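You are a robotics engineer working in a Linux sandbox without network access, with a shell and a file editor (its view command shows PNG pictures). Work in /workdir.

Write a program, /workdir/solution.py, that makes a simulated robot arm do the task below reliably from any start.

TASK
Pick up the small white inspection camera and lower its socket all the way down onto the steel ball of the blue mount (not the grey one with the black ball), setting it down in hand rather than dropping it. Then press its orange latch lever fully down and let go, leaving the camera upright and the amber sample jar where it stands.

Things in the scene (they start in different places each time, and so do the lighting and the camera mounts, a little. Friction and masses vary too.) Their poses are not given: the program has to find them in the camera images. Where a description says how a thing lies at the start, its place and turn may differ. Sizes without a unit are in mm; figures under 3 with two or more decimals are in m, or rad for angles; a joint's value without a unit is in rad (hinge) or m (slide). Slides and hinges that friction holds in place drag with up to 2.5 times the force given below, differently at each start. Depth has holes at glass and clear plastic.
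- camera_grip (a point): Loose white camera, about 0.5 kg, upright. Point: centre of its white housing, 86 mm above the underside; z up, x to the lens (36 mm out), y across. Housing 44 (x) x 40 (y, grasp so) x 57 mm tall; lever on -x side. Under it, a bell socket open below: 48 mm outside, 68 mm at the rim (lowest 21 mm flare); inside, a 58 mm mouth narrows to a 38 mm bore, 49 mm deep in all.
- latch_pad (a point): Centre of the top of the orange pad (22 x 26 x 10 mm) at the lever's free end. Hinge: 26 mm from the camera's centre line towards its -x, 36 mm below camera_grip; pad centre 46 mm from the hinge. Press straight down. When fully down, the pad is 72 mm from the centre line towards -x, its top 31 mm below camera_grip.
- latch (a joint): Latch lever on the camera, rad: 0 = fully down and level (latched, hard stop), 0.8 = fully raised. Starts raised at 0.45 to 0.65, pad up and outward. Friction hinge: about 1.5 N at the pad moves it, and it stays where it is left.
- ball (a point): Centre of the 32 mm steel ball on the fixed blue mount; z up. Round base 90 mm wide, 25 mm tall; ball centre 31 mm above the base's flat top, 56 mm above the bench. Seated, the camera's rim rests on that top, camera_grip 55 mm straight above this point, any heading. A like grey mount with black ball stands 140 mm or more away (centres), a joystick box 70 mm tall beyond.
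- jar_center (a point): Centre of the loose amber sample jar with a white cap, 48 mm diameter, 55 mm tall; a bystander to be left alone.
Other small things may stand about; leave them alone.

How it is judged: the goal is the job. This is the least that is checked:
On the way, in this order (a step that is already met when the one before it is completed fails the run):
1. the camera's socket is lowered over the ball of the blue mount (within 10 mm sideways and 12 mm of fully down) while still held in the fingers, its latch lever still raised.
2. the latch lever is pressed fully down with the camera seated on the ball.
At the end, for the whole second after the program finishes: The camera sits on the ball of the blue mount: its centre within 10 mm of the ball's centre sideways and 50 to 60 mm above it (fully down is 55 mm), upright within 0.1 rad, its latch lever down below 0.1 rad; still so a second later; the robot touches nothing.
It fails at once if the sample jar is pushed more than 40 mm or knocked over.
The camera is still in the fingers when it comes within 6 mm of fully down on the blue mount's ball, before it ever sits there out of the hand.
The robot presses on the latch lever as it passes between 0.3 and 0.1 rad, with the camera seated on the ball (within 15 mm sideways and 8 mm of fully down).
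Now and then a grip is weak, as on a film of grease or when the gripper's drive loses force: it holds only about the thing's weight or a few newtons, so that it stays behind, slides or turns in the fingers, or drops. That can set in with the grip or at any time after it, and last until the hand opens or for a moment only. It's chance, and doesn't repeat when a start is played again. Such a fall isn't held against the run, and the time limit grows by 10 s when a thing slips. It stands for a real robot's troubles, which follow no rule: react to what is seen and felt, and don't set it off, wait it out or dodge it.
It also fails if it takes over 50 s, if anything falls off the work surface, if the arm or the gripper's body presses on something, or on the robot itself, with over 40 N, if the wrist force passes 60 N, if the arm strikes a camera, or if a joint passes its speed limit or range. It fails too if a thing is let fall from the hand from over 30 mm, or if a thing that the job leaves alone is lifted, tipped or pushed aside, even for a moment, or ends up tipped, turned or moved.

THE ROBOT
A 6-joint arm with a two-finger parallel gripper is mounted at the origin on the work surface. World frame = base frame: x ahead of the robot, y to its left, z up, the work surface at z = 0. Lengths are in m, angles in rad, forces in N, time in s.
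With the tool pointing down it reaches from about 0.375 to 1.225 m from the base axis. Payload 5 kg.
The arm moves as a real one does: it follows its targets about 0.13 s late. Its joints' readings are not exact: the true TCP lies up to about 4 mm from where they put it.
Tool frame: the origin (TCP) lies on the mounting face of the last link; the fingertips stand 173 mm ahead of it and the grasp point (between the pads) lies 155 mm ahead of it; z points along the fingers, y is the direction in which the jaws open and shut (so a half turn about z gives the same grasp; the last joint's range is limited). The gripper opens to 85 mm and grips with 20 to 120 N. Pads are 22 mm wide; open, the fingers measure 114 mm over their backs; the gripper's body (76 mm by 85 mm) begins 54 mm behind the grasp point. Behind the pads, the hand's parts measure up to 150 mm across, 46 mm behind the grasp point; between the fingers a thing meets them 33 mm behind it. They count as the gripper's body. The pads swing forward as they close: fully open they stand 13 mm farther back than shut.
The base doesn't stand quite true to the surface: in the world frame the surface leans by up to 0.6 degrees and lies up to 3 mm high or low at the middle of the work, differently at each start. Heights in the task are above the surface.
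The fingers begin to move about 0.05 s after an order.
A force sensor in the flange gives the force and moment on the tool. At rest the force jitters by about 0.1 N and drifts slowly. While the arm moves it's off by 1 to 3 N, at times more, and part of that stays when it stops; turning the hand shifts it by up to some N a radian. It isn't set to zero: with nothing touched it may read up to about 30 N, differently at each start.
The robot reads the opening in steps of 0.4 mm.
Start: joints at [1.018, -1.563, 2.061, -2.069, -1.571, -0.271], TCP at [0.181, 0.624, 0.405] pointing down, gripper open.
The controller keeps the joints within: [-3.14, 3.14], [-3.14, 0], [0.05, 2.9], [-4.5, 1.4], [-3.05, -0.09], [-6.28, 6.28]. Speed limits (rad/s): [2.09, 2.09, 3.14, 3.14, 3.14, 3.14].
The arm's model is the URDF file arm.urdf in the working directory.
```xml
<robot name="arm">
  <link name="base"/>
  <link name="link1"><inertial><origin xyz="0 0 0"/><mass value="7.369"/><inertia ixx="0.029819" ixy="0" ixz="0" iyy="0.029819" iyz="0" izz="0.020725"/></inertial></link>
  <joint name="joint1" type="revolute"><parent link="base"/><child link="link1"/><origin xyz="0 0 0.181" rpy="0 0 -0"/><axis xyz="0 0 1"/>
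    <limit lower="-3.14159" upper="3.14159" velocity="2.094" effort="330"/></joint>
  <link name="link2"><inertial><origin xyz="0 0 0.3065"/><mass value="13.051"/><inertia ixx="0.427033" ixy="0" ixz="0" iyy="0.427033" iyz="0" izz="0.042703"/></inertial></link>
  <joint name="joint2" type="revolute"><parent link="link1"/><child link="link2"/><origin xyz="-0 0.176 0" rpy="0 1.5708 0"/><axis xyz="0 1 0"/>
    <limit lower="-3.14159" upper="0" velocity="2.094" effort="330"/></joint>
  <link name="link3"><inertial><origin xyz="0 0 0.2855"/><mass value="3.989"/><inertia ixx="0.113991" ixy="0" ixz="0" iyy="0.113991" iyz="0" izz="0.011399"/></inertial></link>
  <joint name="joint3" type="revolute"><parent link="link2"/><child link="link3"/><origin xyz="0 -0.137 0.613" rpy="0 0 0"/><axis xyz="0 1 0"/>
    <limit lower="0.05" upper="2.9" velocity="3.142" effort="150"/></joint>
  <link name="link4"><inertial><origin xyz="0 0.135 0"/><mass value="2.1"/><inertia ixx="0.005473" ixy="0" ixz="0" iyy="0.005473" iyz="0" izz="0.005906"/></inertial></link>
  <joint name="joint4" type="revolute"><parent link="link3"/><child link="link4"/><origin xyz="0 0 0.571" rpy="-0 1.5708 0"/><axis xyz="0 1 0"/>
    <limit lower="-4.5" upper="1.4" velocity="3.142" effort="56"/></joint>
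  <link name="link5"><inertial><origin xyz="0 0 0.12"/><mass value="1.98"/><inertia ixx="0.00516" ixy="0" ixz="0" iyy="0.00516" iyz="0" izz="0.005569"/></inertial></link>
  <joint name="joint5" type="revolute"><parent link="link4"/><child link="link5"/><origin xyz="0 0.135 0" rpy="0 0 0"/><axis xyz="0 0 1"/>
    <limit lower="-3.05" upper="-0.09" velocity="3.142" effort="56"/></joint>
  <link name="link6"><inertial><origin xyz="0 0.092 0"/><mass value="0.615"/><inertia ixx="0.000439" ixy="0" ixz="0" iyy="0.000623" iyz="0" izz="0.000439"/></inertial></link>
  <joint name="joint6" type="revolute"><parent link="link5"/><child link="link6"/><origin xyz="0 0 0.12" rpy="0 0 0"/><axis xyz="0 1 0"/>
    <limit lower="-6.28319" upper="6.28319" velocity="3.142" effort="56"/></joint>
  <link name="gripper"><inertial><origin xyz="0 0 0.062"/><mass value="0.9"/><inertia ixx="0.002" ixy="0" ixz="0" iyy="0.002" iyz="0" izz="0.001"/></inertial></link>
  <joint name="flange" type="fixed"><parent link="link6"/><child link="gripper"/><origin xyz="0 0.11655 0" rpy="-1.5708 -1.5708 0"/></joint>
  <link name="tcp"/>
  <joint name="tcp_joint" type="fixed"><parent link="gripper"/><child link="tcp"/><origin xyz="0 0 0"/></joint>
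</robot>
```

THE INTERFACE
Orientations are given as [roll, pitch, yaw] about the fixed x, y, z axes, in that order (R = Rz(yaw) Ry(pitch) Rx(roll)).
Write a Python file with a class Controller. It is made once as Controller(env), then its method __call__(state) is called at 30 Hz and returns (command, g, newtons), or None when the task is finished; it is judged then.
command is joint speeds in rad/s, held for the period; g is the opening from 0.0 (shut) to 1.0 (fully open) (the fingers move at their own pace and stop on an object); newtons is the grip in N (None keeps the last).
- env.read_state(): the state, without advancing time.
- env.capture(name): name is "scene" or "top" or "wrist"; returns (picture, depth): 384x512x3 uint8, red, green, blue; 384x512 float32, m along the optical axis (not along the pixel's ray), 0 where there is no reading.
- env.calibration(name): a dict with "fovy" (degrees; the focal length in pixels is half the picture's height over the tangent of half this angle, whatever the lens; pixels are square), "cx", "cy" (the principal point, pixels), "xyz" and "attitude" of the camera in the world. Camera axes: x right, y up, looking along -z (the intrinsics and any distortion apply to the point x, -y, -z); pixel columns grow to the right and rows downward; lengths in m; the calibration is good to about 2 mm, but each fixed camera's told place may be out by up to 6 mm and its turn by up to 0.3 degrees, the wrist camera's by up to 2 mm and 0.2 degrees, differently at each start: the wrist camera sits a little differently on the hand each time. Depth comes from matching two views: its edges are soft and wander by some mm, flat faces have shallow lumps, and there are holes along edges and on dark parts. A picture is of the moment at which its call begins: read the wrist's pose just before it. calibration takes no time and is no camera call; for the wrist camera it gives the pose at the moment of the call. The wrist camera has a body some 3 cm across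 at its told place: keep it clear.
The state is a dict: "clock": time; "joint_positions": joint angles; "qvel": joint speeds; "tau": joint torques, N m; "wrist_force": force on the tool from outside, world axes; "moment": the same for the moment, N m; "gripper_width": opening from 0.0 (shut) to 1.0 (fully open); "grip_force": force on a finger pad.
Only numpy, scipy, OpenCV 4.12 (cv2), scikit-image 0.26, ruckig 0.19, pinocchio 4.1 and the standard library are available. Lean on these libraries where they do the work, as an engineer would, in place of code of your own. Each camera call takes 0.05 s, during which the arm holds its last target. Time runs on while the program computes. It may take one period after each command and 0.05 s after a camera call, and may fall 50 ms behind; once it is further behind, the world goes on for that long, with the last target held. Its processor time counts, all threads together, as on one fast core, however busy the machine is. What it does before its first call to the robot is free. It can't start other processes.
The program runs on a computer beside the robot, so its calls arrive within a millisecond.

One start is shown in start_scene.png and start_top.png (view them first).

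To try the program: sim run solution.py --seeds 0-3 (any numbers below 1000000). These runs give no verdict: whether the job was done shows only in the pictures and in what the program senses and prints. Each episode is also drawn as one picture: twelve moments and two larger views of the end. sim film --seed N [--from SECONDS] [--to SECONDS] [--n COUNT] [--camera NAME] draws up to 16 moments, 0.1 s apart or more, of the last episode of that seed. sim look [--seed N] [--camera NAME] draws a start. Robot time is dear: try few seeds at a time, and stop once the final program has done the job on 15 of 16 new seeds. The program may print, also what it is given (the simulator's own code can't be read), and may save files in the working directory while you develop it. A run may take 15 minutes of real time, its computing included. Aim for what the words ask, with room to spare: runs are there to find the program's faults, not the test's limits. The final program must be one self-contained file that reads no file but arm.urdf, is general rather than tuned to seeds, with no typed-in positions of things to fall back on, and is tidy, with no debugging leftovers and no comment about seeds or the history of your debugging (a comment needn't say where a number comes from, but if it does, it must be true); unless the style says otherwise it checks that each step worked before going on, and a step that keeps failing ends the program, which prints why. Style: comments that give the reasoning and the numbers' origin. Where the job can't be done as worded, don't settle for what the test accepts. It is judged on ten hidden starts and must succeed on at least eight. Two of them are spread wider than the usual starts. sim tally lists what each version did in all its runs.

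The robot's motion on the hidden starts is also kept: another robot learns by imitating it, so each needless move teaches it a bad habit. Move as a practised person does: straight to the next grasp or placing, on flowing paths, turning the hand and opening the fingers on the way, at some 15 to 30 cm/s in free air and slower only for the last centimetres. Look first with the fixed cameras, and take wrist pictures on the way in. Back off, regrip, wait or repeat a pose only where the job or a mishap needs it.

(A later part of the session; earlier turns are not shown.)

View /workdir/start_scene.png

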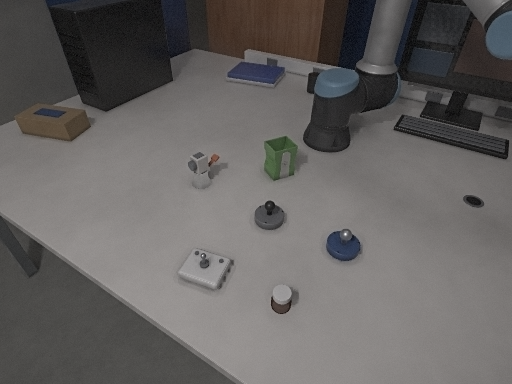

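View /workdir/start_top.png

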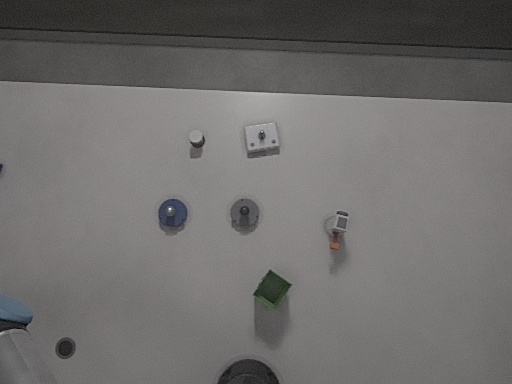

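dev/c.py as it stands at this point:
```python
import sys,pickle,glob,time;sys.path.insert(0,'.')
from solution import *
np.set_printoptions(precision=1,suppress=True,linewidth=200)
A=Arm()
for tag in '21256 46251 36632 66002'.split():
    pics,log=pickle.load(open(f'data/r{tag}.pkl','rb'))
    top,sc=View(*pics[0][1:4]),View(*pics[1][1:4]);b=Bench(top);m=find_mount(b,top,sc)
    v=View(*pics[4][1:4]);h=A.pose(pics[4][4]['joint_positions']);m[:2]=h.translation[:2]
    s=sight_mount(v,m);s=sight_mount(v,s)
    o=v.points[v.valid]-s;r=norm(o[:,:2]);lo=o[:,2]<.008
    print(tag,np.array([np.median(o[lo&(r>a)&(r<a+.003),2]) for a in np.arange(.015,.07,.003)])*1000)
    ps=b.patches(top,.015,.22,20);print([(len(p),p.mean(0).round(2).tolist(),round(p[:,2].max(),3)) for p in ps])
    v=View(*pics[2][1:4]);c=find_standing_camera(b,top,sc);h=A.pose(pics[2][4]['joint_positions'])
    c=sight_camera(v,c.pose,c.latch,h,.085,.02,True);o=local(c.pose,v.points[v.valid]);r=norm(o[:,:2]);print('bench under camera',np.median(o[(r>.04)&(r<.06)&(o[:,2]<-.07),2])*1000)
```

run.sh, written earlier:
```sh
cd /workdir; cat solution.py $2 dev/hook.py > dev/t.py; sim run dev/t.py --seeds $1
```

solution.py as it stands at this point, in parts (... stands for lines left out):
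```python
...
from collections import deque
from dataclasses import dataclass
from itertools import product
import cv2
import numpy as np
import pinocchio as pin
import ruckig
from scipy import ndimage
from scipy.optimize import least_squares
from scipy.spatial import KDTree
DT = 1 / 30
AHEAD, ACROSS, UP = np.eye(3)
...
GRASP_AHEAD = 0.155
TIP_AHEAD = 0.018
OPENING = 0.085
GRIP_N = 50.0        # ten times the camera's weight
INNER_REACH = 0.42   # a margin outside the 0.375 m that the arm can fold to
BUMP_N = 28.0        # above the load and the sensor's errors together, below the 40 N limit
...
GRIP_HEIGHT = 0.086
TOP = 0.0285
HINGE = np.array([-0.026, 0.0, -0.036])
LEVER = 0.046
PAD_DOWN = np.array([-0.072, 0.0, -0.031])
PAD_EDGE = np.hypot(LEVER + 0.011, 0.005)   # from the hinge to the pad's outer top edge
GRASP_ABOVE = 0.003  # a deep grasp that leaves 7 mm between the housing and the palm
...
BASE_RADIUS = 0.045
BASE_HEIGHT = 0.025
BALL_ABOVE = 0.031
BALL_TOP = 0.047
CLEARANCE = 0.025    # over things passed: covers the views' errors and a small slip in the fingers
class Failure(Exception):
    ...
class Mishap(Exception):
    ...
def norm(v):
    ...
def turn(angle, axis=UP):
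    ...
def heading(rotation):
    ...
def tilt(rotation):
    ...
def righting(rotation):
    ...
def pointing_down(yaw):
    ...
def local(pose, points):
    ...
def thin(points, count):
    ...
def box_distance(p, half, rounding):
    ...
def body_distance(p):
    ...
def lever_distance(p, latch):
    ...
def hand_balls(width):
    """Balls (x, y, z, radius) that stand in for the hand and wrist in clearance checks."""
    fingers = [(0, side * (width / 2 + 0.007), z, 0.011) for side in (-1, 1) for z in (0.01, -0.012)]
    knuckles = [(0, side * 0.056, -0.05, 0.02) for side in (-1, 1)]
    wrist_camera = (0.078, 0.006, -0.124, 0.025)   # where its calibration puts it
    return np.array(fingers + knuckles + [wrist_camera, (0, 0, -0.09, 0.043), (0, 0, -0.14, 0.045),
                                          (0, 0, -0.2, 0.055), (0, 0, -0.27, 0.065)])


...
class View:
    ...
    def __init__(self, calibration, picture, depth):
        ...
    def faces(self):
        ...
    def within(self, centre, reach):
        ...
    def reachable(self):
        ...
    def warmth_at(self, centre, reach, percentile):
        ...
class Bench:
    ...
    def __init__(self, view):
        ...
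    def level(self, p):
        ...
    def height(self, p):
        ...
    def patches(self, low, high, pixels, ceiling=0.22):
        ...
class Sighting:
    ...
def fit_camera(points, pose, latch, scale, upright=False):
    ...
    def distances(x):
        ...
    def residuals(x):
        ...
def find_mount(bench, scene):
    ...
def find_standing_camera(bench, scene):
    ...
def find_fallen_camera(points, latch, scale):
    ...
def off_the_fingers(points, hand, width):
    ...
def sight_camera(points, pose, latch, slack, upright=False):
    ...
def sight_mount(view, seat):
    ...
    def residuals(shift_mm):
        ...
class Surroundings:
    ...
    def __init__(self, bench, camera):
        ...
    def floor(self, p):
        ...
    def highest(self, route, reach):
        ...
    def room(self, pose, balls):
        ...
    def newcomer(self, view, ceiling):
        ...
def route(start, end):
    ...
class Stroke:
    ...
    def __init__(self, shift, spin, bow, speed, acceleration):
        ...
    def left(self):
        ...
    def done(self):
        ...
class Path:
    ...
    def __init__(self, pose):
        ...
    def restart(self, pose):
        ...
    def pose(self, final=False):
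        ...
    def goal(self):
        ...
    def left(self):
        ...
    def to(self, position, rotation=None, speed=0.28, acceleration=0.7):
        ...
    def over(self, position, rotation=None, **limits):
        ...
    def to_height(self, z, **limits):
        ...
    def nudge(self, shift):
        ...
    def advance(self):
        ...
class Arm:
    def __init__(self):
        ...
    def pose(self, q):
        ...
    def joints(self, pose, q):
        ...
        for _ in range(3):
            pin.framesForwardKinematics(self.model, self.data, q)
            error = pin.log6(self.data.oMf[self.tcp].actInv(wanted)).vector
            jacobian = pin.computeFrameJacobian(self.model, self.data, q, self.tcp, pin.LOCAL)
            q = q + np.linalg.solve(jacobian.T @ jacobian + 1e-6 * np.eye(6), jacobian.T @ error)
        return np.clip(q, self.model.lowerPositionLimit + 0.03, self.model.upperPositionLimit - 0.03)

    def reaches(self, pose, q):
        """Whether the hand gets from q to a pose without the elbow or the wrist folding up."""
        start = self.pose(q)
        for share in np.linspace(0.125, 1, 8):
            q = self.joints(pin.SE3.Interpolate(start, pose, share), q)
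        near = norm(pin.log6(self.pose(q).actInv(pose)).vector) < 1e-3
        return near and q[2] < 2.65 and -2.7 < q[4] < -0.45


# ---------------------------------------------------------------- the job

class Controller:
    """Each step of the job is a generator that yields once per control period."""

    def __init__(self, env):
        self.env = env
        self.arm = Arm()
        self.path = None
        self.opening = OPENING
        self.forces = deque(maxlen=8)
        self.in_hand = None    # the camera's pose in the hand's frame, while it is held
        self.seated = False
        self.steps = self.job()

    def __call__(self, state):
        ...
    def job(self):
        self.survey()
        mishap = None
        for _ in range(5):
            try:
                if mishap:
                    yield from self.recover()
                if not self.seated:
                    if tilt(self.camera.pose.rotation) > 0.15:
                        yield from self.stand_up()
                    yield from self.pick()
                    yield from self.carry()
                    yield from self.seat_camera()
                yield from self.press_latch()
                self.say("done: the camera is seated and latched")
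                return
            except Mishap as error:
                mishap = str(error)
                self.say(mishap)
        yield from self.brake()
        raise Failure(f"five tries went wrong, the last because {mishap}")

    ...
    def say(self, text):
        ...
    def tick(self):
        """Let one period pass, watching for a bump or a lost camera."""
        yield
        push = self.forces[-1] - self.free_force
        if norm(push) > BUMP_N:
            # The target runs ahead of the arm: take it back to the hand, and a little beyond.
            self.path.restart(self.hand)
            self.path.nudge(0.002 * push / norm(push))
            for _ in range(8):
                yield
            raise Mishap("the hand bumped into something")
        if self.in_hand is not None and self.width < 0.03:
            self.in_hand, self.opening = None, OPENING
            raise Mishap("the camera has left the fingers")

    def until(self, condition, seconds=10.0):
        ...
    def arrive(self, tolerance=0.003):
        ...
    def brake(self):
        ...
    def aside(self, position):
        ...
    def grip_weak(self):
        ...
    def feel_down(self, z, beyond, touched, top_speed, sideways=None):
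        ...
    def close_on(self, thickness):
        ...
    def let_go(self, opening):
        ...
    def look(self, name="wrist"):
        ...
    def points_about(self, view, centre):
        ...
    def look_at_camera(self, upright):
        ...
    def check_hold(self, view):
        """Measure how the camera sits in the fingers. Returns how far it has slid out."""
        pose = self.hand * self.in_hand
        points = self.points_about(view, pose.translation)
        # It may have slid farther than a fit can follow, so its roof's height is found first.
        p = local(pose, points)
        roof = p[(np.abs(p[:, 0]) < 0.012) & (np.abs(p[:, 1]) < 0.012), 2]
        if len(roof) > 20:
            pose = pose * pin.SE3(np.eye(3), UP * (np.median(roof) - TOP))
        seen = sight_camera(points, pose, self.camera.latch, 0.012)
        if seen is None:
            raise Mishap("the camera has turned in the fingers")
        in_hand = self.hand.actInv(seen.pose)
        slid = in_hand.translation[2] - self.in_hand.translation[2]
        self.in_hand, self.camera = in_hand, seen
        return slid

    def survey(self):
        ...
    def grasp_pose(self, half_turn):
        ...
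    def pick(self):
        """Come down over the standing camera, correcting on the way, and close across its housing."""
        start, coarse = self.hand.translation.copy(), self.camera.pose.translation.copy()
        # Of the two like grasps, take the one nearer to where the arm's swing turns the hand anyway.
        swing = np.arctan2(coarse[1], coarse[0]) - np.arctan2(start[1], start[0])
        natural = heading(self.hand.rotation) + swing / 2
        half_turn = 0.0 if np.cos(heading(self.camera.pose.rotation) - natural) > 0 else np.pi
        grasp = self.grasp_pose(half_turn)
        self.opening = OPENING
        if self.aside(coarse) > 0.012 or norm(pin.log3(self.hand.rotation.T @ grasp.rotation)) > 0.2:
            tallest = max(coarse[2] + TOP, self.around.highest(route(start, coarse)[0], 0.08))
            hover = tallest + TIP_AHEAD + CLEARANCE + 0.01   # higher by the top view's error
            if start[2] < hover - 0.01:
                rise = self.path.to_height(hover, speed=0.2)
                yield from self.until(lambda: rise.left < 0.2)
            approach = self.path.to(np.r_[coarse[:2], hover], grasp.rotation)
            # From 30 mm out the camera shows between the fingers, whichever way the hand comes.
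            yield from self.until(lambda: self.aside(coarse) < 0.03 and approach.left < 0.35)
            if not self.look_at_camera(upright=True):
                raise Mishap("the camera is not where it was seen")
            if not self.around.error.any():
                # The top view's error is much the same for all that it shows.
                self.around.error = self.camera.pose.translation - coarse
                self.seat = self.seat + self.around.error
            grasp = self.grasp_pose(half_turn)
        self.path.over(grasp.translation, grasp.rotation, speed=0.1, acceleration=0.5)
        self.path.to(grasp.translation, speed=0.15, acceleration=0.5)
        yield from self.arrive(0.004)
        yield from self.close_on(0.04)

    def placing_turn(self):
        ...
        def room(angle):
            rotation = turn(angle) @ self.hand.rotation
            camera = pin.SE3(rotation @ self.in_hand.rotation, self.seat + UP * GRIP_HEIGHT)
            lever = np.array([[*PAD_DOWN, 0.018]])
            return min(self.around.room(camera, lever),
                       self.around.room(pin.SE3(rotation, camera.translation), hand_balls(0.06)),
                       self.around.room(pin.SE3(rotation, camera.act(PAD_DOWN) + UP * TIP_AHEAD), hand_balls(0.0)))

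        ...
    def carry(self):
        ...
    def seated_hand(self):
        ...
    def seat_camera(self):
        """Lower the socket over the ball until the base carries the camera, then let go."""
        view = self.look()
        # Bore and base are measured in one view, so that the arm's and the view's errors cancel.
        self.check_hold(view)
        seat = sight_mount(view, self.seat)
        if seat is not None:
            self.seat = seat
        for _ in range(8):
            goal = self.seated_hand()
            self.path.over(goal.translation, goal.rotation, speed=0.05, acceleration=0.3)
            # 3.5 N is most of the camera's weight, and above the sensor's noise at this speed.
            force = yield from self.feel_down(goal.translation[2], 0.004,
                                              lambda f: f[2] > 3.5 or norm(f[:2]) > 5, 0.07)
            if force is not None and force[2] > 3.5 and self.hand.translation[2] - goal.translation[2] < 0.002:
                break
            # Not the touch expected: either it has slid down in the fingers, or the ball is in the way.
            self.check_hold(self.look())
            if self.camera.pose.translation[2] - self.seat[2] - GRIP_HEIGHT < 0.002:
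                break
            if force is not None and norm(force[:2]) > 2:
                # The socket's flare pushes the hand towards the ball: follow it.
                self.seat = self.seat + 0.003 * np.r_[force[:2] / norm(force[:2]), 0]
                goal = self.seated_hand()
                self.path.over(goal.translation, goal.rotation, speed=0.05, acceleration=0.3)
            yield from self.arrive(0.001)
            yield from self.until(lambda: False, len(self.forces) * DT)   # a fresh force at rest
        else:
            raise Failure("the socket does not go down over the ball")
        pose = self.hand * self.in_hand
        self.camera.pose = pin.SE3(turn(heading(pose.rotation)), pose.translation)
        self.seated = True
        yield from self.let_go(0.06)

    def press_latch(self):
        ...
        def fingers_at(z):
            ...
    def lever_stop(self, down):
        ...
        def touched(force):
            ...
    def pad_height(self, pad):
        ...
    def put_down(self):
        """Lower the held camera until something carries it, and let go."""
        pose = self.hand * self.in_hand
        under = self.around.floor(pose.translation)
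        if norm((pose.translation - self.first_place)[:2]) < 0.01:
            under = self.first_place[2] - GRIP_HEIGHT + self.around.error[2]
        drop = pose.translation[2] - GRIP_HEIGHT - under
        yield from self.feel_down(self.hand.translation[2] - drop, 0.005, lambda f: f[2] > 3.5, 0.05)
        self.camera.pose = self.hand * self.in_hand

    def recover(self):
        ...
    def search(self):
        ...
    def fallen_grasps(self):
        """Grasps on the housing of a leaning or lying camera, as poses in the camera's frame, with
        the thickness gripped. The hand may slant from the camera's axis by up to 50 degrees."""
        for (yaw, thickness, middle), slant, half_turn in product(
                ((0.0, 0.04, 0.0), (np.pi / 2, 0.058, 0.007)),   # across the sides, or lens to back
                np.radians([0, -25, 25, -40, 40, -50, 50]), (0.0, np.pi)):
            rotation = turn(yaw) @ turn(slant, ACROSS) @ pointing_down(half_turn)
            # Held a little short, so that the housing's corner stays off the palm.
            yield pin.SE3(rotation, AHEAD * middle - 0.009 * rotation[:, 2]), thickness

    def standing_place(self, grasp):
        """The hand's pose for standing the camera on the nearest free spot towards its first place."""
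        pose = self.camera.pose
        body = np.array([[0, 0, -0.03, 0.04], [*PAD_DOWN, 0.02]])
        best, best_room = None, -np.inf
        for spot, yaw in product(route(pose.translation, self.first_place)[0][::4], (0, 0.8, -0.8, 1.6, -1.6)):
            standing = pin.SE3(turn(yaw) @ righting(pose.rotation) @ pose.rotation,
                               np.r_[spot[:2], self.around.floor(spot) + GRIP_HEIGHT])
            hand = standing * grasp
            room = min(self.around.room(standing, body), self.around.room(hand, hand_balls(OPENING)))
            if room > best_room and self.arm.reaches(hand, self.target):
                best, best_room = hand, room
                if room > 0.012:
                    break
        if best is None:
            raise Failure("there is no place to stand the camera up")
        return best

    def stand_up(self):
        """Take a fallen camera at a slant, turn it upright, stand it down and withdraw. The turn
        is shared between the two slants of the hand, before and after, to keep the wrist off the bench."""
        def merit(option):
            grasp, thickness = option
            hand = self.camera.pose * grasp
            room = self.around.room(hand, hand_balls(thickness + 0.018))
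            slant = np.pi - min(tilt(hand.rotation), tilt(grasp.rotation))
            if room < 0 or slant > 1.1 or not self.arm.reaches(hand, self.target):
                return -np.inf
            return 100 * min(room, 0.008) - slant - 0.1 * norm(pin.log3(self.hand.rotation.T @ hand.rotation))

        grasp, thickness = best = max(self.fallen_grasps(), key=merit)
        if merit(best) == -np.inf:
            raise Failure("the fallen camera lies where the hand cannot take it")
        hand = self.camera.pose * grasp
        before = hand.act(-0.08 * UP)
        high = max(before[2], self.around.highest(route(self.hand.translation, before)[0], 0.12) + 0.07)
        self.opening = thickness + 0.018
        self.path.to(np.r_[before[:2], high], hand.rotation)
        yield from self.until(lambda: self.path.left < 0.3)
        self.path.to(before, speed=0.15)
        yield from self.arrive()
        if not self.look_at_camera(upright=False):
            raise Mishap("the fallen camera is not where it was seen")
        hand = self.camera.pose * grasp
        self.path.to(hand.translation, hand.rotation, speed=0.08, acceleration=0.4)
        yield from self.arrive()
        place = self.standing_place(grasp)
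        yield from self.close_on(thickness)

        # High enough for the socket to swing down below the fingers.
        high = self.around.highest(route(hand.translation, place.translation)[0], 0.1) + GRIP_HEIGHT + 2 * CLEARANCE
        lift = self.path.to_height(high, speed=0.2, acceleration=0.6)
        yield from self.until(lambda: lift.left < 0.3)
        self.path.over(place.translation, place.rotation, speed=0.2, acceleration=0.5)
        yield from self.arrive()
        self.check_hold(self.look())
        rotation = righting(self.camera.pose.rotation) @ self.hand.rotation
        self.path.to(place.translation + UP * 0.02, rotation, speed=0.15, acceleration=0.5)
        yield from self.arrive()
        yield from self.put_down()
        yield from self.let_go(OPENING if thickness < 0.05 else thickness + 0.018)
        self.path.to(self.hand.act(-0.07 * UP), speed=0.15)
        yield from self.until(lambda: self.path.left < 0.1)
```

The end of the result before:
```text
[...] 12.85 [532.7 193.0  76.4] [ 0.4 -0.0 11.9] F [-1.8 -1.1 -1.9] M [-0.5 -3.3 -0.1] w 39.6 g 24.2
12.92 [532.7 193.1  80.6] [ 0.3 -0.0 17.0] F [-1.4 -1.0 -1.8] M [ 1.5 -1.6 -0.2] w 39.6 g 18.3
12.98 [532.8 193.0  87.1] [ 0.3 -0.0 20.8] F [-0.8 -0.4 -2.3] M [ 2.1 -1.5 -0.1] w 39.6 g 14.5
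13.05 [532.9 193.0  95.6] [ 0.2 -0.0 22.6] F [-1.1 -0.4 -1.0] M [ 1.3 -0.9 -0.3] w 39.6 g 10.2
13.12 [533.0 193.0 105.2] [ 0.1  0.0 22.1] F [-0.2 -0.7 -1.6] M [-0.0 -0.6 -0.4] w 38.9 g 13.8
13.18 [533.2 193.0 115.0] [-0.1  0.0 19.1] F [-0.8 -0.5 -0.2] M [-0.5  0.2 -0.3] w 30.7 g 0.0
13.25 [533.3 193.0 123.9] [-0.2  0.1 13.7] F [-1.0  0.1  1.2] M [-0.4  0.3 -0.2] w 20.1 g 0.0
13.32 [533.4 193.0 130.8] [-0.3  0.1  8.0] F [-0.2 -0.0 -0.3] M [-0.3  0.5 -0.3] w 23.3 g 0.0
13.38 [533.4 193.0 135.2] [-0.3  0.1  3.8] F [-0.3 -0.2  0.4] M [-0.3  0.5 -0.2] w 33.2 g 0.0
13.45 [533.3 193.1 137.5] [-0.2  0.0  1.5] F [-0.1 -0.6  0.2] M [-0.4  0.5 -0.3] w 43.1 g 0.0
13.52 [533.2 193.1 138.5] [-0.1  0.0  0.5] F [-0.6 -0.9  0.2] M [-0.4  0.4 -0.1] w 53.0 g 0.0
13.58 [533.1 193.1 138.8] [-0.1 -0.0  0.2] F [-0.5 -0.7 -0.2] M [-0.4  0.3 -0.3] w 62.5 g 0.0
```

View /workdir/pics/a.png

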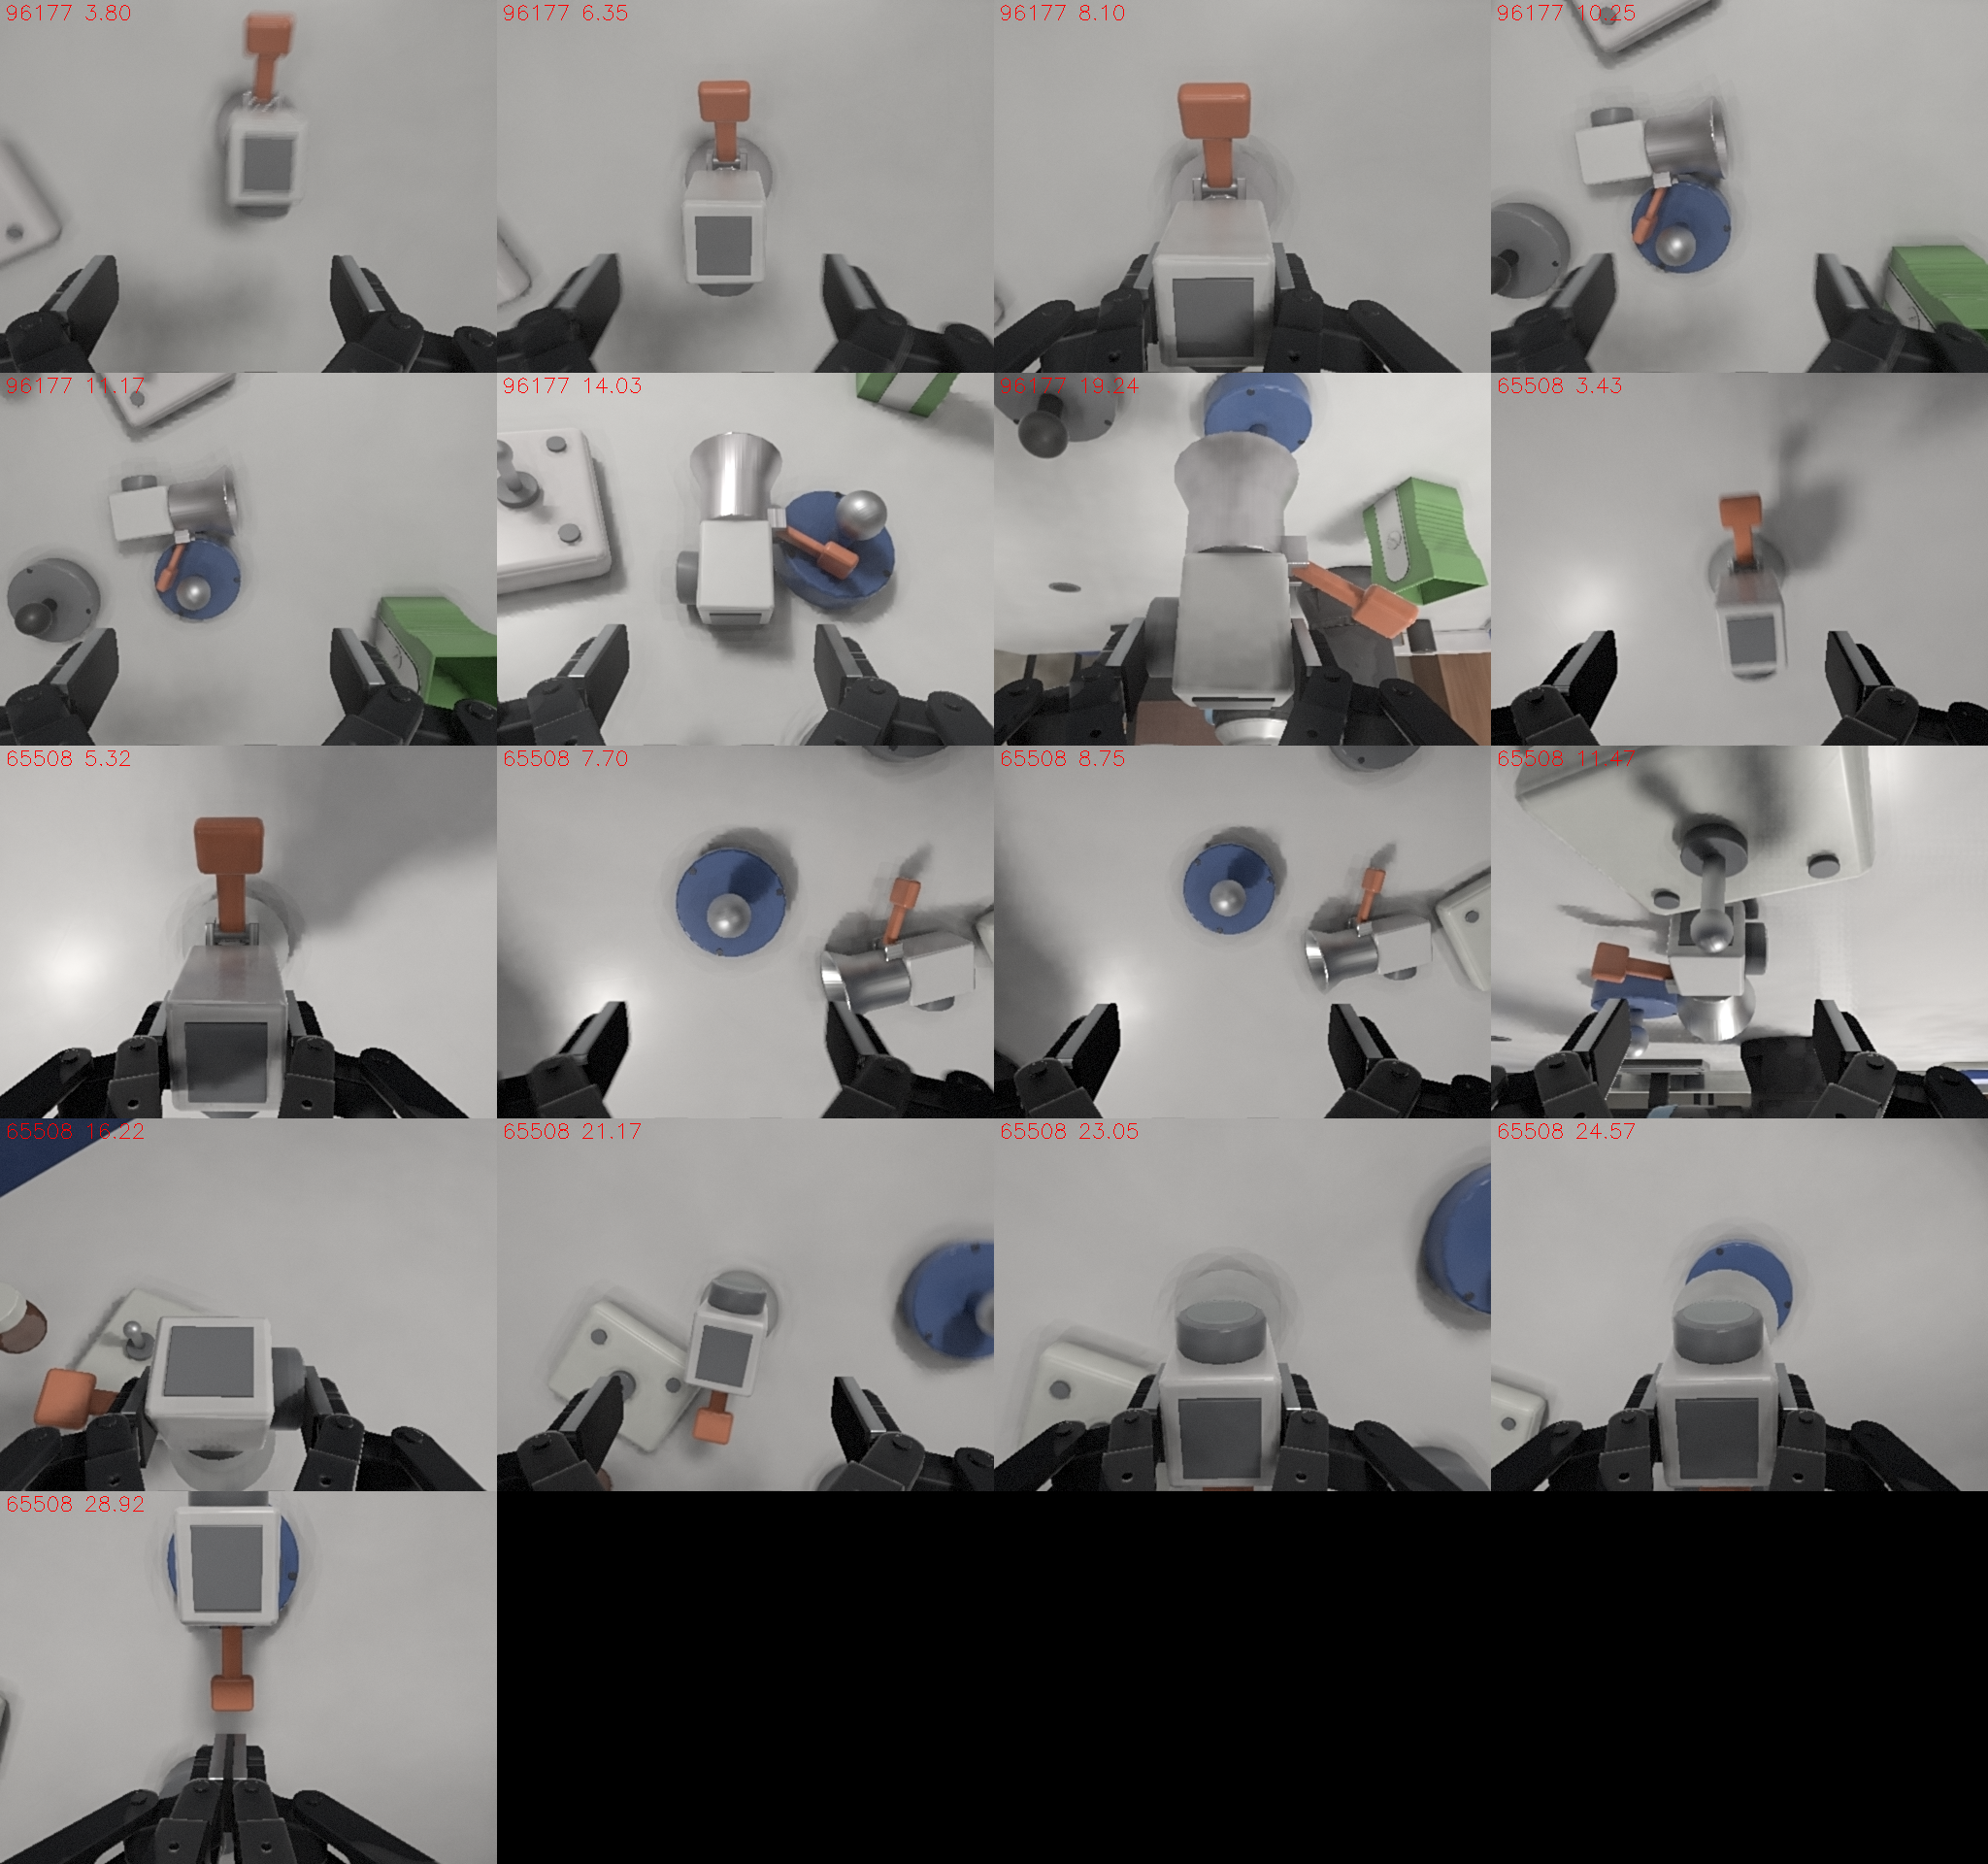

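```bash
cd /workdir; cat > dev/c.py <<'E'
import sys,pickle,glob,time;sys.path.insert(0,'.')
from solution import *
np.set_printoptions(precision=3,suppress=True,linewidth=200)
class E:
    def __init__(s,tag): s.pics,s.log=pickle.load(open(f'data/r{tag}.pkl','rb'));s.i=0
    def read_state(s): return s.pics[s.i][4]
    def calibration(s,n): return s.pics[s.i][1]
    def capture(s,n): s.i+=1; return s.pics[s.i-1][2:4]
def mk(tag):
    e=E(tag);C=Controller(e);C.survey();C.width=.085;c=C.camera.pose.translation.copy();C.look_at_camera(True);C.around.error=C.camera.pose.translation-c;return e,C
if __name__=='__main__':
    e,C=mk('96177');e.i=6
    C.camera=find_fallen_camera(C.around.newcomer(C.look(),.19),.6,.0015);print(C.camera.pose,C.camera.latch);C.width=.076;C.look_at_camera(False);print(C.camera)
    h=pin.SE3([l for l in e.log if l[0]['clock']>15.7][0][1]);ih=h.actInv(C.camera.pose);print(ih)
    C.width=.0555;v=C.look();pose=C.hand*ih;pts=C.points_about(v,pose.translation);p=local(pose,pts)
    roof=p[(abs(p[:,0])<.012)&(abs(p[:,1])<.012),2];print(len(roof),np.percentile(roof,[10,50,90]) if len(roof) else 0)
    s=sight_camera(pts,pose,.6,.012);print(s and (C.hand.actInv(s.pose),tilt(s.pose.rotation),s.support))
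    s=find_fallen_camera(pts,.6,.0015);print(s and (C.hand.actInv(s.pose),tilt(s.pose.rotation),s.support))
E
python dev/c.py
```

```text
  R =
  0.899397   -0.21196   0.382307
 -0.389557 0.00814449   0.920967
 -0.198321  -0.977244 -0.0752451
  p =  0.573179   0.11645 0.0270646
 0.5882921018212655
Sighting(pose=SE3(array([[ 0.9  , -0.207,  0.384,  0.575],[-0.392,  0.004,  0.92 ,  0.115],[-0.192, -0.978, -0.078,  0.026],[ 0.   ,  0.   ,  0.   ,  1.   ]])), latch=0.7042224398446073, support=np.float64(0.8174603174603174))
  R =
0.000431285   -0.643299   -0.765615
  -0.999997 -0.00222199  0.00130369
-0.00253985    0.765612   -0.643298
  p = -6.41712e-05   0.00724869   0.00923625

75 [-0.069 -0.041  0.023]
(SE3(array([[-0.009, -0.714, -0.7  , -0.   ],[-1.   ,  0.021, -0.008,  0.006],[ 0.02 ,  0.699, -0.714,  0.014],[ 0.   ,  0.   ,  0.   ,  1.   ]])), np.float64(0.09386457596714666), np.float64(0.9704641350210971))
None
```

```bash
cd /workdir; cat > dev/ed.py <<'E'
exec(open('dev/e.py').read())
rep("""        if len(roof) > 20:
""","""        if len(roof) and np.sum(np.abs(roof - np.median(roof)) < 0.003) > 50:
""")
rep("np.radians([0, -25, 25, -40, 40, -50, 50])","np.radians([0, -25, 25, -40, 40, -50, 50, -65, 65, -78, 78])")
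rep("The hand may slant from the camera's axis by up to 50 degrees.","The hand may slant from the camera's axis, but not so far as to lie level.")
rep("""            slant = np.pi - min(tilt(hand.rotation), tilt(grasp.rotation))
            if room < 0 or slant > 1.1 or not self.arm.reaches(hand, self.target):
                return -np.inf
            return 100 * min(room, 0.008) - slant - 0.1 * norm(pin.log3(self.hand.rotation.T @ hand.rotation))
""","""            slant_before, slant_after = np.pi - tilt(hand.rotation), np.pi - tilt(grasp.rotation)
            if room < 0 or slant_before > 1.1 or not self.arm.reaches(hand, self.target):
                return -np.inf
            turning = norm(pin.log3(self.hand.rotation.T @ hand.rotation))
            return 100 * min(room, 0.008) - max(slant_before, slant_after) - 0.1 * turning
""")
rep("(0, 0.8, -0.8, 1.6, -1.6)","(0, 0.8, -0.8, 1.6, -1.6, 2.4, -2.4)")
rep("for _ in range(5):\n            try:","for _ in range(7):\n            try:")
rep("five tries","seven tries")
rep("""        push = self.forces[-1] - self.free_force
""","""        push = self.forces[-1] - self.free_force
        self.free_force = self.free_force + push * DT / 3   # follows the sensor's drift, over 3 s
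""")
rep("lambda f: f[2] > 3.5, 0.05)","lambda f: f[2] > 3.5, 0.025)")
rep('''"""Lower the held camera until something carries it, and let go."""''','''"""Lower the held camera until something carries it; slowly, as that may come early."""''')
between("            # 3.5 N is most of","        else:\n            raise Failure(\"the socket","""            grip = self.state["grip_force"]

            def touched(f):
                # 3.5 N is most of the camera's weight, and above the sensor's noise at this speed.
                # A jump in the pads' force means that the camera has moved in the fingers.
                return f[2] > 3.5 or norm(f[:2]) > 5 or abs(self.state["grip_force"] - grip) > 5

            force = yield from self.feel_down(goal.translation[2], 0.004, touched, 0.07)
            if force is not None and force[2] > 3.5 and self.hand.translation[2] - goal.translation[2] < 0.002:
                break
            # Not the touch expected: either it has slid down in the fingers, or the ball is in the way.
            self.check_hold(self.look())
            if self.camera.pose.translation[2] - self.seat[2] - GRIP_HEIGHT < 0.002:
                break
            if force is not None and norm(force[:2]) > 3:
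                # The socket's flare pushes the hand towards the ball: follow it.
                self.seat = self.seat + 0.003 * np.r_[force[:2] / norm(force[:2]), 0]
                goal = self.seated_hand()
                self.path.over(goal.translation, goal.rotation, speed=0.05, acceleration=0.3)
                yield from self.arrive(0.001)
            yield from self.until(lambda: False, len(self.forces) * DT)   # a fresh force at rest
""")
save()
E
python dev/ed.py
cat > dev/c2.py <<'E'
import sys;sys.path.insert(0,'dev')
from c import *
e,C=mk('96757');e.i=len(e.pics)-1
C.camera=find_fallen_camera(C.around.newcomer(C.look(),.19),.6,.0015);C.target=e.log[-1][0]['joint_positions']
for g,t in C.fallen_grasps():
    h=C.camera.pose*g
    if np.pi-tilt(h.rotation)<1.1:
        print(t,round(np.pi-tilt(g.rotation),2),round(np.pi-tilt(h.rotation),2),round(C.around.room(h,hand_balls(t+.018)),4),C.arm.reaches(h,C.target),np.array([C.around.room(h,b[None]) for b in hand_balls(t+.018)]))
E
python dev/c2.py
```

```text
0.058 0.7 1.0 -0.0344 True [ 0.008  0.02   0.008  0.017  0.023  0.01   0.057 -0.034  0.008  0.057  0.104]
0.058 0.7 1.0 -0.0344 True [ 0.008  0.017  0.008  0.02   0.01   0.023 -0.    -0.034  0.008  0.057  0.104]
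0.058 0.87 0.82 -0.0262 True [ 0.008  0.023  0.008  0.02   0.031  0.018  0.072 -0.026  0.012  0.06   0.119]
0.058 0.87 0.82 -0.0262 True [ 0.008  0.02   0.008  0.023  0.018  0.031  0.02  -0.026  0.012  0.06   0.119]
0.058 1.13 0.56 -0.0044 True [ 0.008  0.026  0.008  0.025  0.041  0.03   0.096 -0.004  0.026  0.071  0.129]
0.058 1.13 0.56 -0.0044 True [ 0.008  0.025  0.008  0.026  0.03   0.041  0.035 -0.004  0.026  0.071  0.129]
0.058 1.36 0.34 0.0077 True [0.008 0.029 0.008 0.028 0.051 0.039 0.115 0.014 0.045 0.087 0.143]
0.058 1.36 0.34 0.0077 True [0.008 0.028 0.008 0.029 0.039 0.051 0.037 0.014 0.045 0.087 0.143]
```

```bash
cd /workdir; cat > dev/ed.py <<'E'
exec(open('dev/e.py').read())
between("    def reaches(self","# ---------------------------------------------------------------- the job",'''    def wrist_balls(self, pose, q):
        """Balls on the wrist's three joints once the hand has gone from q to a pose; None if it
        cannot get there without the elbow or the wrist folding up."""
        start = self.pose(q)
        for share in np.linspace(0.125, 1, 8):
            q = self.joints(pin.SE3.Interpolate(start, pose, share), q)
        if norm(pin.log6(self.pose(q).actInv(pose)).vector) > 1e-3 or q[2] > 2.65 or not -2.7 < q[4] < -0.45:
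            return None
        return np.array([[*self.data.oMi[joint].translation, 0.065] for joint in (4, 5, 6)])


''')
rep("""(0, 0, -0.09, 0.043), (0, 0, -0.14, 0.045),
                                          (0, 0, -0.2, 0.055), (0, 0, -0.27, 0.065)])""","""(0, 0, -0.09, 0.043), (0, 0, -0.14, 0.045),
                                          (0, 0, -0.2, 0.055)])""")
between("    def standing_place(","    def stand_up(",'''    def room_for(self, hand, opening):
        """The room about the hand and the wrist at a slanted pose; none if that is out of reach."""
        wrist = self.arm.wrist_balls(hand, self.target)
        if wrist is None:
            return -np.inf
        return min(self.around.room(hand, hand_balls(opening)), self.around.room(pin.SE3.Identity(), wrist))

    def standing_place(self, grasp, opening):
        """The hand's pose for standing the camera on the nearest free spot towards its first
        place, with room to withdraw afterwards; or None."""
        pose = self.camera.pose
        body = np.array([[0, 0, -0.03, 0.04], [*PAD_DOWN, 0.02]])
        for spot, yaw in product(route(pose.translation, self.first_place)[0][::4], (0, 0.8, -0.8, 1.6, -1.6)):
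            standing = pin.SE3(turn(yaw) @ righting(pose.rotation) @ pose.rotation,
                               np.r_[spot[:2], self.around.floor(spot) + GRIP_HEIGHT])
            hand = standing * grasp
            withdrawn = pin.SE3(hand.rotation, hand.act(-WITHDRAW * UP))
            if self.around.room(standing, body) > 0.012 and all(
                    self.room_for(p, opening) > 0.012 for p in (hand, withdrawn)):
                return hand
        return None

    def plan_standing_up(self):
        """The best grasp on a fallen camera, the thickness gripped, and the hand's pose for standing
        it down. The turn is shared between the hand's slants before and after, as room allows."""
        options = []
        for grasp, thickness in self.fallen_grasps():
            hand = self.camera.pose * grasp
            slant_before, slant_after = np.pi - tilt(hand.rotation), np.pi - tilt(grasp.rotation)
            room = self.room_for(hand, thickness + SPARE) if slant_before < 1.1 else -np.inf
            if room > 0:
                turning = norm(pin.log3(self.hand.rotation.T @ hand.rotation))
                cost = max(slant_before, slant_after) + 0.1 * turning - 100 * min(room, 0.007)
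                options.append((cost, grasp, thickness))
        for _, grasp, thickness in sorted(options, key=lambda option: option[0]):
            place = self.standing_place(grasp, thickness + SPARE)
            if place is not None:
                return grasp, thickness, place
        raise Failure("the fallen camera lies where the hand has no room to stand it up")

''')
between('        """Take a fallen camera at a slant',"        hand = self.camera.pose * grasp\n        before",'''        """Take a fallen camera at a slant, turn it upright, stand it down and withdraw."""
        grasp, thickness, place = self.plan_standing_up()
''')
rep("hand.act(-0.08 * UP)","hand.act(-WITHDRAW * UP)")
rep("self.opening = thickness + 0.018","self.opening = thickness + SPARE")
rep("        place = self.standing_place(grasp)\n","")
rep("self.let_go(OPENING if thickness < 0.05 else thickness + 0.018)","self.let_go(thickness + SPARE)")
rep("self.hand.act(-0.07 * UP)","self.hand.act(-WITHDRAW * UP)")
rep("in the fingers\n\n\nclass Failure","""in the fingers
SPARE = 0.018        # opening beyond a thing's thickness where room is short
WITHDRAW = 0.075     # back along the fingers from a slanted grasp, to where they clear the camera


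class Failure""")
rep("self.let_go(0.06)","self.let_go(0.04 + SPARE)")
rep("hand_balls(0.06)","hand_balls(0.04 + SPARE)")
rep("""        self.opening = OPENING
        if self.aside(coarse) > 0.012""","""        self.opening = OPENING
        if self.aside(coarse) > 0.012""")
save()
E
python dev/ed.py; sh dev/run.sh 10,15,16,17,18,19 dev/drop.py
```

```text
seed 10: ran (32.98 s, 0.65 s of it while the program computed)
  peaks (forces smoothed over 0.04 s; joint_speed as a share of its limit): {'wrist_N': 8.38, 'joint_speed': 0.45}
  printed:
      4.0 s    sight True [ 0.545 -0.289  0.088] corr [ 0.1 -1.1 -0.7] tilt 0.00 latch 0.61 sup 0.98
      5.8 s    hold [ 0.4 -0.7  3.5] slid 0.2 tilt 0.009 latch 0.62 sup 0.99 g 51
      8.1 s  FORCED DROP 0.59
      8.5 s  the camera has left the fingers
      9.0 s    sight False [ 0.546 -0.289  0.105] corr [0. 0. 0.] tilt 0.01 latch 0.62 sup 0.99
      9.9 s    found [0.506 0.249 0.028] tilt 1.70 up [ 0.01  0.99 -0.12] latch 0.60 sup 0.96
     12.7 s    sight True [0.508 0.249 0.027] corr [ 2.1  0.5 -0.9] tilt 1.69 latch 0.58 sup 0.96
     17.6 s    hold [ 0.3 -7.5  9.7] slid 0.5 tilt 0.015 latch 0.59 sup 0.97 g 54
     20.1 s    felt [ 1.1 -0.7  7.7] gap -2.1
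     23.5 s    sight True [0.509 0.194 0.09 ] corr [-0.4 -2.2 -1.5] tilt 0.00 latch 0.57 sup 0.98
     25.4 s    hold [ 0.4 -0.5  3.8] slid 0.5 tilt 0.008 latch 0.58 sup 0.99 g 51
     26.9 s    hold [ 0.3 -0.6  3.8] slid -0.0 tilt 0.005 latch 0.57 sup 1.00 g 51
               mount [0.492 0.326 0.034] [-2.7  4.2 -3.8]
     28.4 s    felt [-1.6 -0.8  9.9] gap -0.7
     30.7 s    felt [0.3 0.8 6.1] gap 0.6
     31.6 s    pad 0.2
     31.6 s  done: the camera is seated and latched
    tag 96757
seed 15: ran (31.27 s, 0.28 s of it while the program computed)
  peaks (forces smoothed over 0.04 s; joint_speed as a share of its limit): {'wrist_N': 10.8, 'joint_speed': 0.38}
  printed:
      3.8 s    sight True [ 0.622 -0.213  0.085] corr [ 4.6 -4.3  4.3] tilt 0.00 latch 0.63 sup 0.98
      5.7 s    hold [ 0.5 -1.2  3.3] slid -0.0 tilt 0.010 latch 0.63 sup 0.99 g 51
      6.9 s  FORCED DROP 0.36
      7.3 s  the camera has left the fingers
      7.8 s    sight False [ 0.622 -0.212  0.102] corr [0. 0. 0.] tilt 0.01 latch 0.63 sup 0.99
      8.7 s    found [0.603 0.106 0.028] tilt 1.64 up [-0.22  0.97 -0.07] latch 0.61 sup 0.88
     11.6 s    sight True [0.603 0.106 0.028] corr [ 0.1  0.1 -0.1] tilt 1.65 latch 0.77 sup 0.84
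     16.4 s    hold [-0.1  6.4  9.9] slid 0.6 tilt 0.008 latch 0.71 sup 0.97 g 56
     18.9 s    felt [-0.6 -1.4  9.4] gap -3.4
     21.9 s    sight True [0.603 0.105 0.087] corr [ 1.1 -1.9  1. ] tilt 0.00 latch 0.52 sup 0.99
     23.8 s    hold [ 0.2 -1.2  3.2] slid -0.1 tilt 0.012 latch 0.51 sup 1.00 g 51
     25.1 s    hold [ 0.1 -1.2  3.2] slid -0.0 tilt 0.010 latch 0.51 sup 1.00 g 51
               mount [0.491 0.108 0.029] [-0.8  1.4 -2.5]
     26.7 s    felt [-3.3 -0.5 15.8] gap -0.4
     29.0 s    felt [ 0.7 -0.   5.1] gap -0.6
     29.9 s    pad 0.4
     29.9 s  done: the camera is seated and latched
    tag 96177
seed 16: ran (34.43 s, 0.33 s of it while the program computed)
  peaks (forces smoothed over 0.04 s; joint_speed as a share of its limit): {'wrist_N': 16.21, 'joint_speed': 0.47}
  printed:
      3.5 s    sight True [ 0.526 -0.142  0.091] corr [5.8 1.4 0. ] tilt 0.00 latch 0.51 sup 1.00
      5.3 s    hold [ 0.4 -0.   2.9] slid -0.3 tilt 0.011 latch 0.49 sup 1.00 g 51
      6.9 s  FORCED DROP 0.46
      7.3 s  the camera has left the fingers
      7.8 s    sight False [ 0.526 -0.142  0.109] corr [0. 0. 0.] tilt 0.01 latch 0.49 sup 1.00
      8.8 s    found [0.456 0.236 0.025] tilt 1.71 up [ 0.   -0.99 -0.14] latch 0.55 sup 0.94
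     11.0 s    sight True [0.455 0.237 0.028] corr [-0.8  0.8  2.5] tilt 1.70 latch 0.52 sup 0.98
     12.8 s  the hand bumped into something
     13.1 s    sight True [0.456 0.238 0.028] corr [1.4 0.4 0. ] tilt 1.70 latch 0.50 sup 0.98
     14.6 s    sight True [0.456 0.237 0.028] corr [-0.  -0.5 -0.1] tilt 1.70 latch 0.52 sup 0.98
     19.5 s    hold [-0.  -6.5  9.1] slid -0.2 tilt 0.016 latch 0.50 sup 0.98 g 54
     22.2 s    felt [-1.5  1.8 14.9] gap -4.0
     25.5 s    sight True [0.459 0.24  0.089] corr [2.4 2.2 2. ] tilt 0.00 latch 0.51 sup 0.98
     27.4 s    hold [0.2 0.2 2.7] slid -0.6 tilt 0.001 latch 0.52 sup 0.98 g 51
     28.6 s    hold [ 0.2 -0.   2.7] slid -0.0 tilt 0.004 latch 0.51 sup 0.98 g 51
               mount [0.529 0.293 0.03 ] [ 2.1  8.1 -2.1]
     29.9 s    felt [-2.4 -0.8 11.8] gap 1.1
     32.2 s    felt [-0.5 -0.2  5.2] gap 0.3
     33.1 s    pad -0.6
     33.1 s  done: the camera is seated and latched
    tag 72116
seed 17: ran (27.8 s, 0.53 s of it while the program computed)
  peaks (forces smoothed over 0.04 s; joint_speed as a share of its limit): {'wrist_N': 6.16, 'joint_speed': 0.38}
  printed:
      3.5 s    sight True [ 0.562 -0.141  0.089] corr [ 6.8 -6.9  4. ] tilt 0.00 latch 0.53 sup 1.00
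      5.3 s    hold [0.1 0.2 3.4] slid 0.2 tilt 0.006 latch 0.54 sup 1.00 g 51
      6.5 s  FORCED DROP 0.54
      6.9 s  the camera has left the fingers
      7.4 s    sight False [ 0.562 -0.141  0.106] corr [0. 0. 0.] tilt 0.01 latch 0.54 sup 1.00
      8.4 s    found [ 0.591 -0.097  0.067] tilt 1.18 up [0.92 0.01 0.38] latch 0.54 sup 0.96
     10.5 s    sight True [ 0.59  -0.097  0.066] corr [-1.2  0.  -0.8] tilt 1.18 latch 0.54 sup 0.98
     14.2 s    hold [0.5 0.1 9.6] slid 0.5 tilt 0.011 latch 0.54 sup 0.99 g 54
     16.0 s    felt [-2.6  1.  10.1] gap -0.2
     18.1 s    sight True [ 0.591 -0.097  0.089] corr [ 0.1 -0.6  0.4] tilt 0.00 latch 0.80 sup 1.00
     19.9 s    hold [-0.3  0.4  3.3] slid 0.1 tilt 0.003 latch 0.80 sup 1.00 g 51
     21.4 s    hold [-0.1  0.3  3.3] slid 0.0 tilt 0.003 latch 0.80 sup 1.00 g 51
               mount [0.621 0.066 0.029] [5.  0.7 0.2]
     22.9 s    felt [-1.4 -0.7  8.9] gap -0.3
     25.6 s    felt [-0.2 -0.5  5.7] gap -1.0
     26.4 s    pad -0.6
     26.4 s  done: the camera is seated and latched
    tag 97147
seed 18: ran (16.42 s)
  peaks (forces smoothed over 0.04 s; joint_speed as a share of its limit): {'wrist_N': 8.17, 'joint_speed': 0.34}
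  printed:
      3.6 s    sight True [ 0.429 -0.216  0.089] corr [-1.5 -4.6  3.9] tilt 0.00 latch 0.58 sup 0.99
      5.5 s    hold [-0.1  0.8  3.6] slid 0.3 tilt 0.006 latch 0.57 sup 0.98 g 51
      7.3 s  FORCED DROP 0.85
      7.6 s    hold [ -6.7 -19.2  74. ] slid 70.5 tilt 0.150 latch 0.56 sup 0.98 g 0
               mount [0.619 0.068 0.03 ] [2.7 4.7 0.5]
      7.7 s  the camera has left the fingers
      8.2 s    sight True [0.623 0.072 0.117] corr [ -4.2 -10.2  -4.6] tilt 0.01 latch 0.56 sup 0.99
     10.1 s    hold [-0.1  0.7  3.4] slid 0.1 tilt 0.003 latch 0.56 sup 0.99 g 51
     10.3 s    hold [-0.2  1.1  3.5] slid 0.1 tilt 0.007 latch 0.56 sup 0.99 g 51
               mount [0.621 0.073 0.031] [-0.4  0.7 -0.2]
     11.8 s    felt [-0.7  0.3  8.8] gap -0.4
     14.2 s    felt [ 0.6 -1.8  6.7] gap -0.5
     15.1 s    pad 0.3
     15.1 s  done: the camera is seated and latched
    tag 47869
seed 19: ran (16.97 s, 0.35 s of it while the program computed)
  peaks (forces smoothed over 0.04 s; joint_speed as a share of its limit): {'wrist_N': 7.02, 'joint_speed': 0.31}
  printed:
      3.2 s    sight True [ 0.529 -0.057  0.087] corr [ -4.8 -12.9   2.7] tilt 0.00 latch 0.46 sup 0.99
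      5.0 s    hold [-0.2 -0.4  3.4] slid 0.2 tilt 0.002 latch 0.47 sup 1.00 g 51
      6.3 s  FORCED DROP 0.87
      6.4 s    hold [ 0.6 -0.9 14.4] slid 11.0 tilt 0.002 latch 0.47 sup 1.00 g 0
               mount [0.549 0.071 0.028] [ 4.2  5.5 -0.9]
      6.4 s    felt [ 0.4 -0.8  4.8] gap 64.4
      6.4 s    hold [ 2.5 -0.7 49.3] slid 34.8 tilt 0.004 latch 0.46 sup 1.00 g 0
      6.7 s  the camera has left the fingers
      7.2 s    sight False [0.549 0.071 0.143] corr [0. 0. 0.] tilt 0.00 latch 0.46 sup 1.00
      8.2 s    found [0.552 0.074 0.113] tilt 0.05 up [0.01 0.05 1.  ] latch 0.33 sup 0.95
     10.9 s    hold [ 0.2 -0.2  3.5] slid 0.2 tilt 0.002 latch 0.33 sup 1.00 g 52
     11.2 s    hold [ 0.4 -0.2  3.6] slid 0.1 tilt 0.004 latch 0.32 sup 1.00 g 52
               mount [0.554 0.076 0.027] [-0.3  0.2  0.1]
     12.7 s    felt [-3.3  0.8 10.5] gap -0.4
     14.7 s    felt [-0.9 -0.5  5.1] gap -0.0
     15.6 s    pad -0.3
     15.6 s  done: the camera is seated and latched
    tag 09984
seed 10 drawn, picture: /workdir/pics/film_34_10.png
seed 15 drawn, picture: /workdir/pics/film_34_15.png
seed 16 drawn, picture: /workdir/pics/film_34_16.png
seed 17 drawn, picture: /workdir/pics/film_34_17.png
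seed 18 drawn, picture: /workdir/pics/film_34_18.png
seed 19 drawn, picture: /workdir/pics/film_34_19.png
6 run
```

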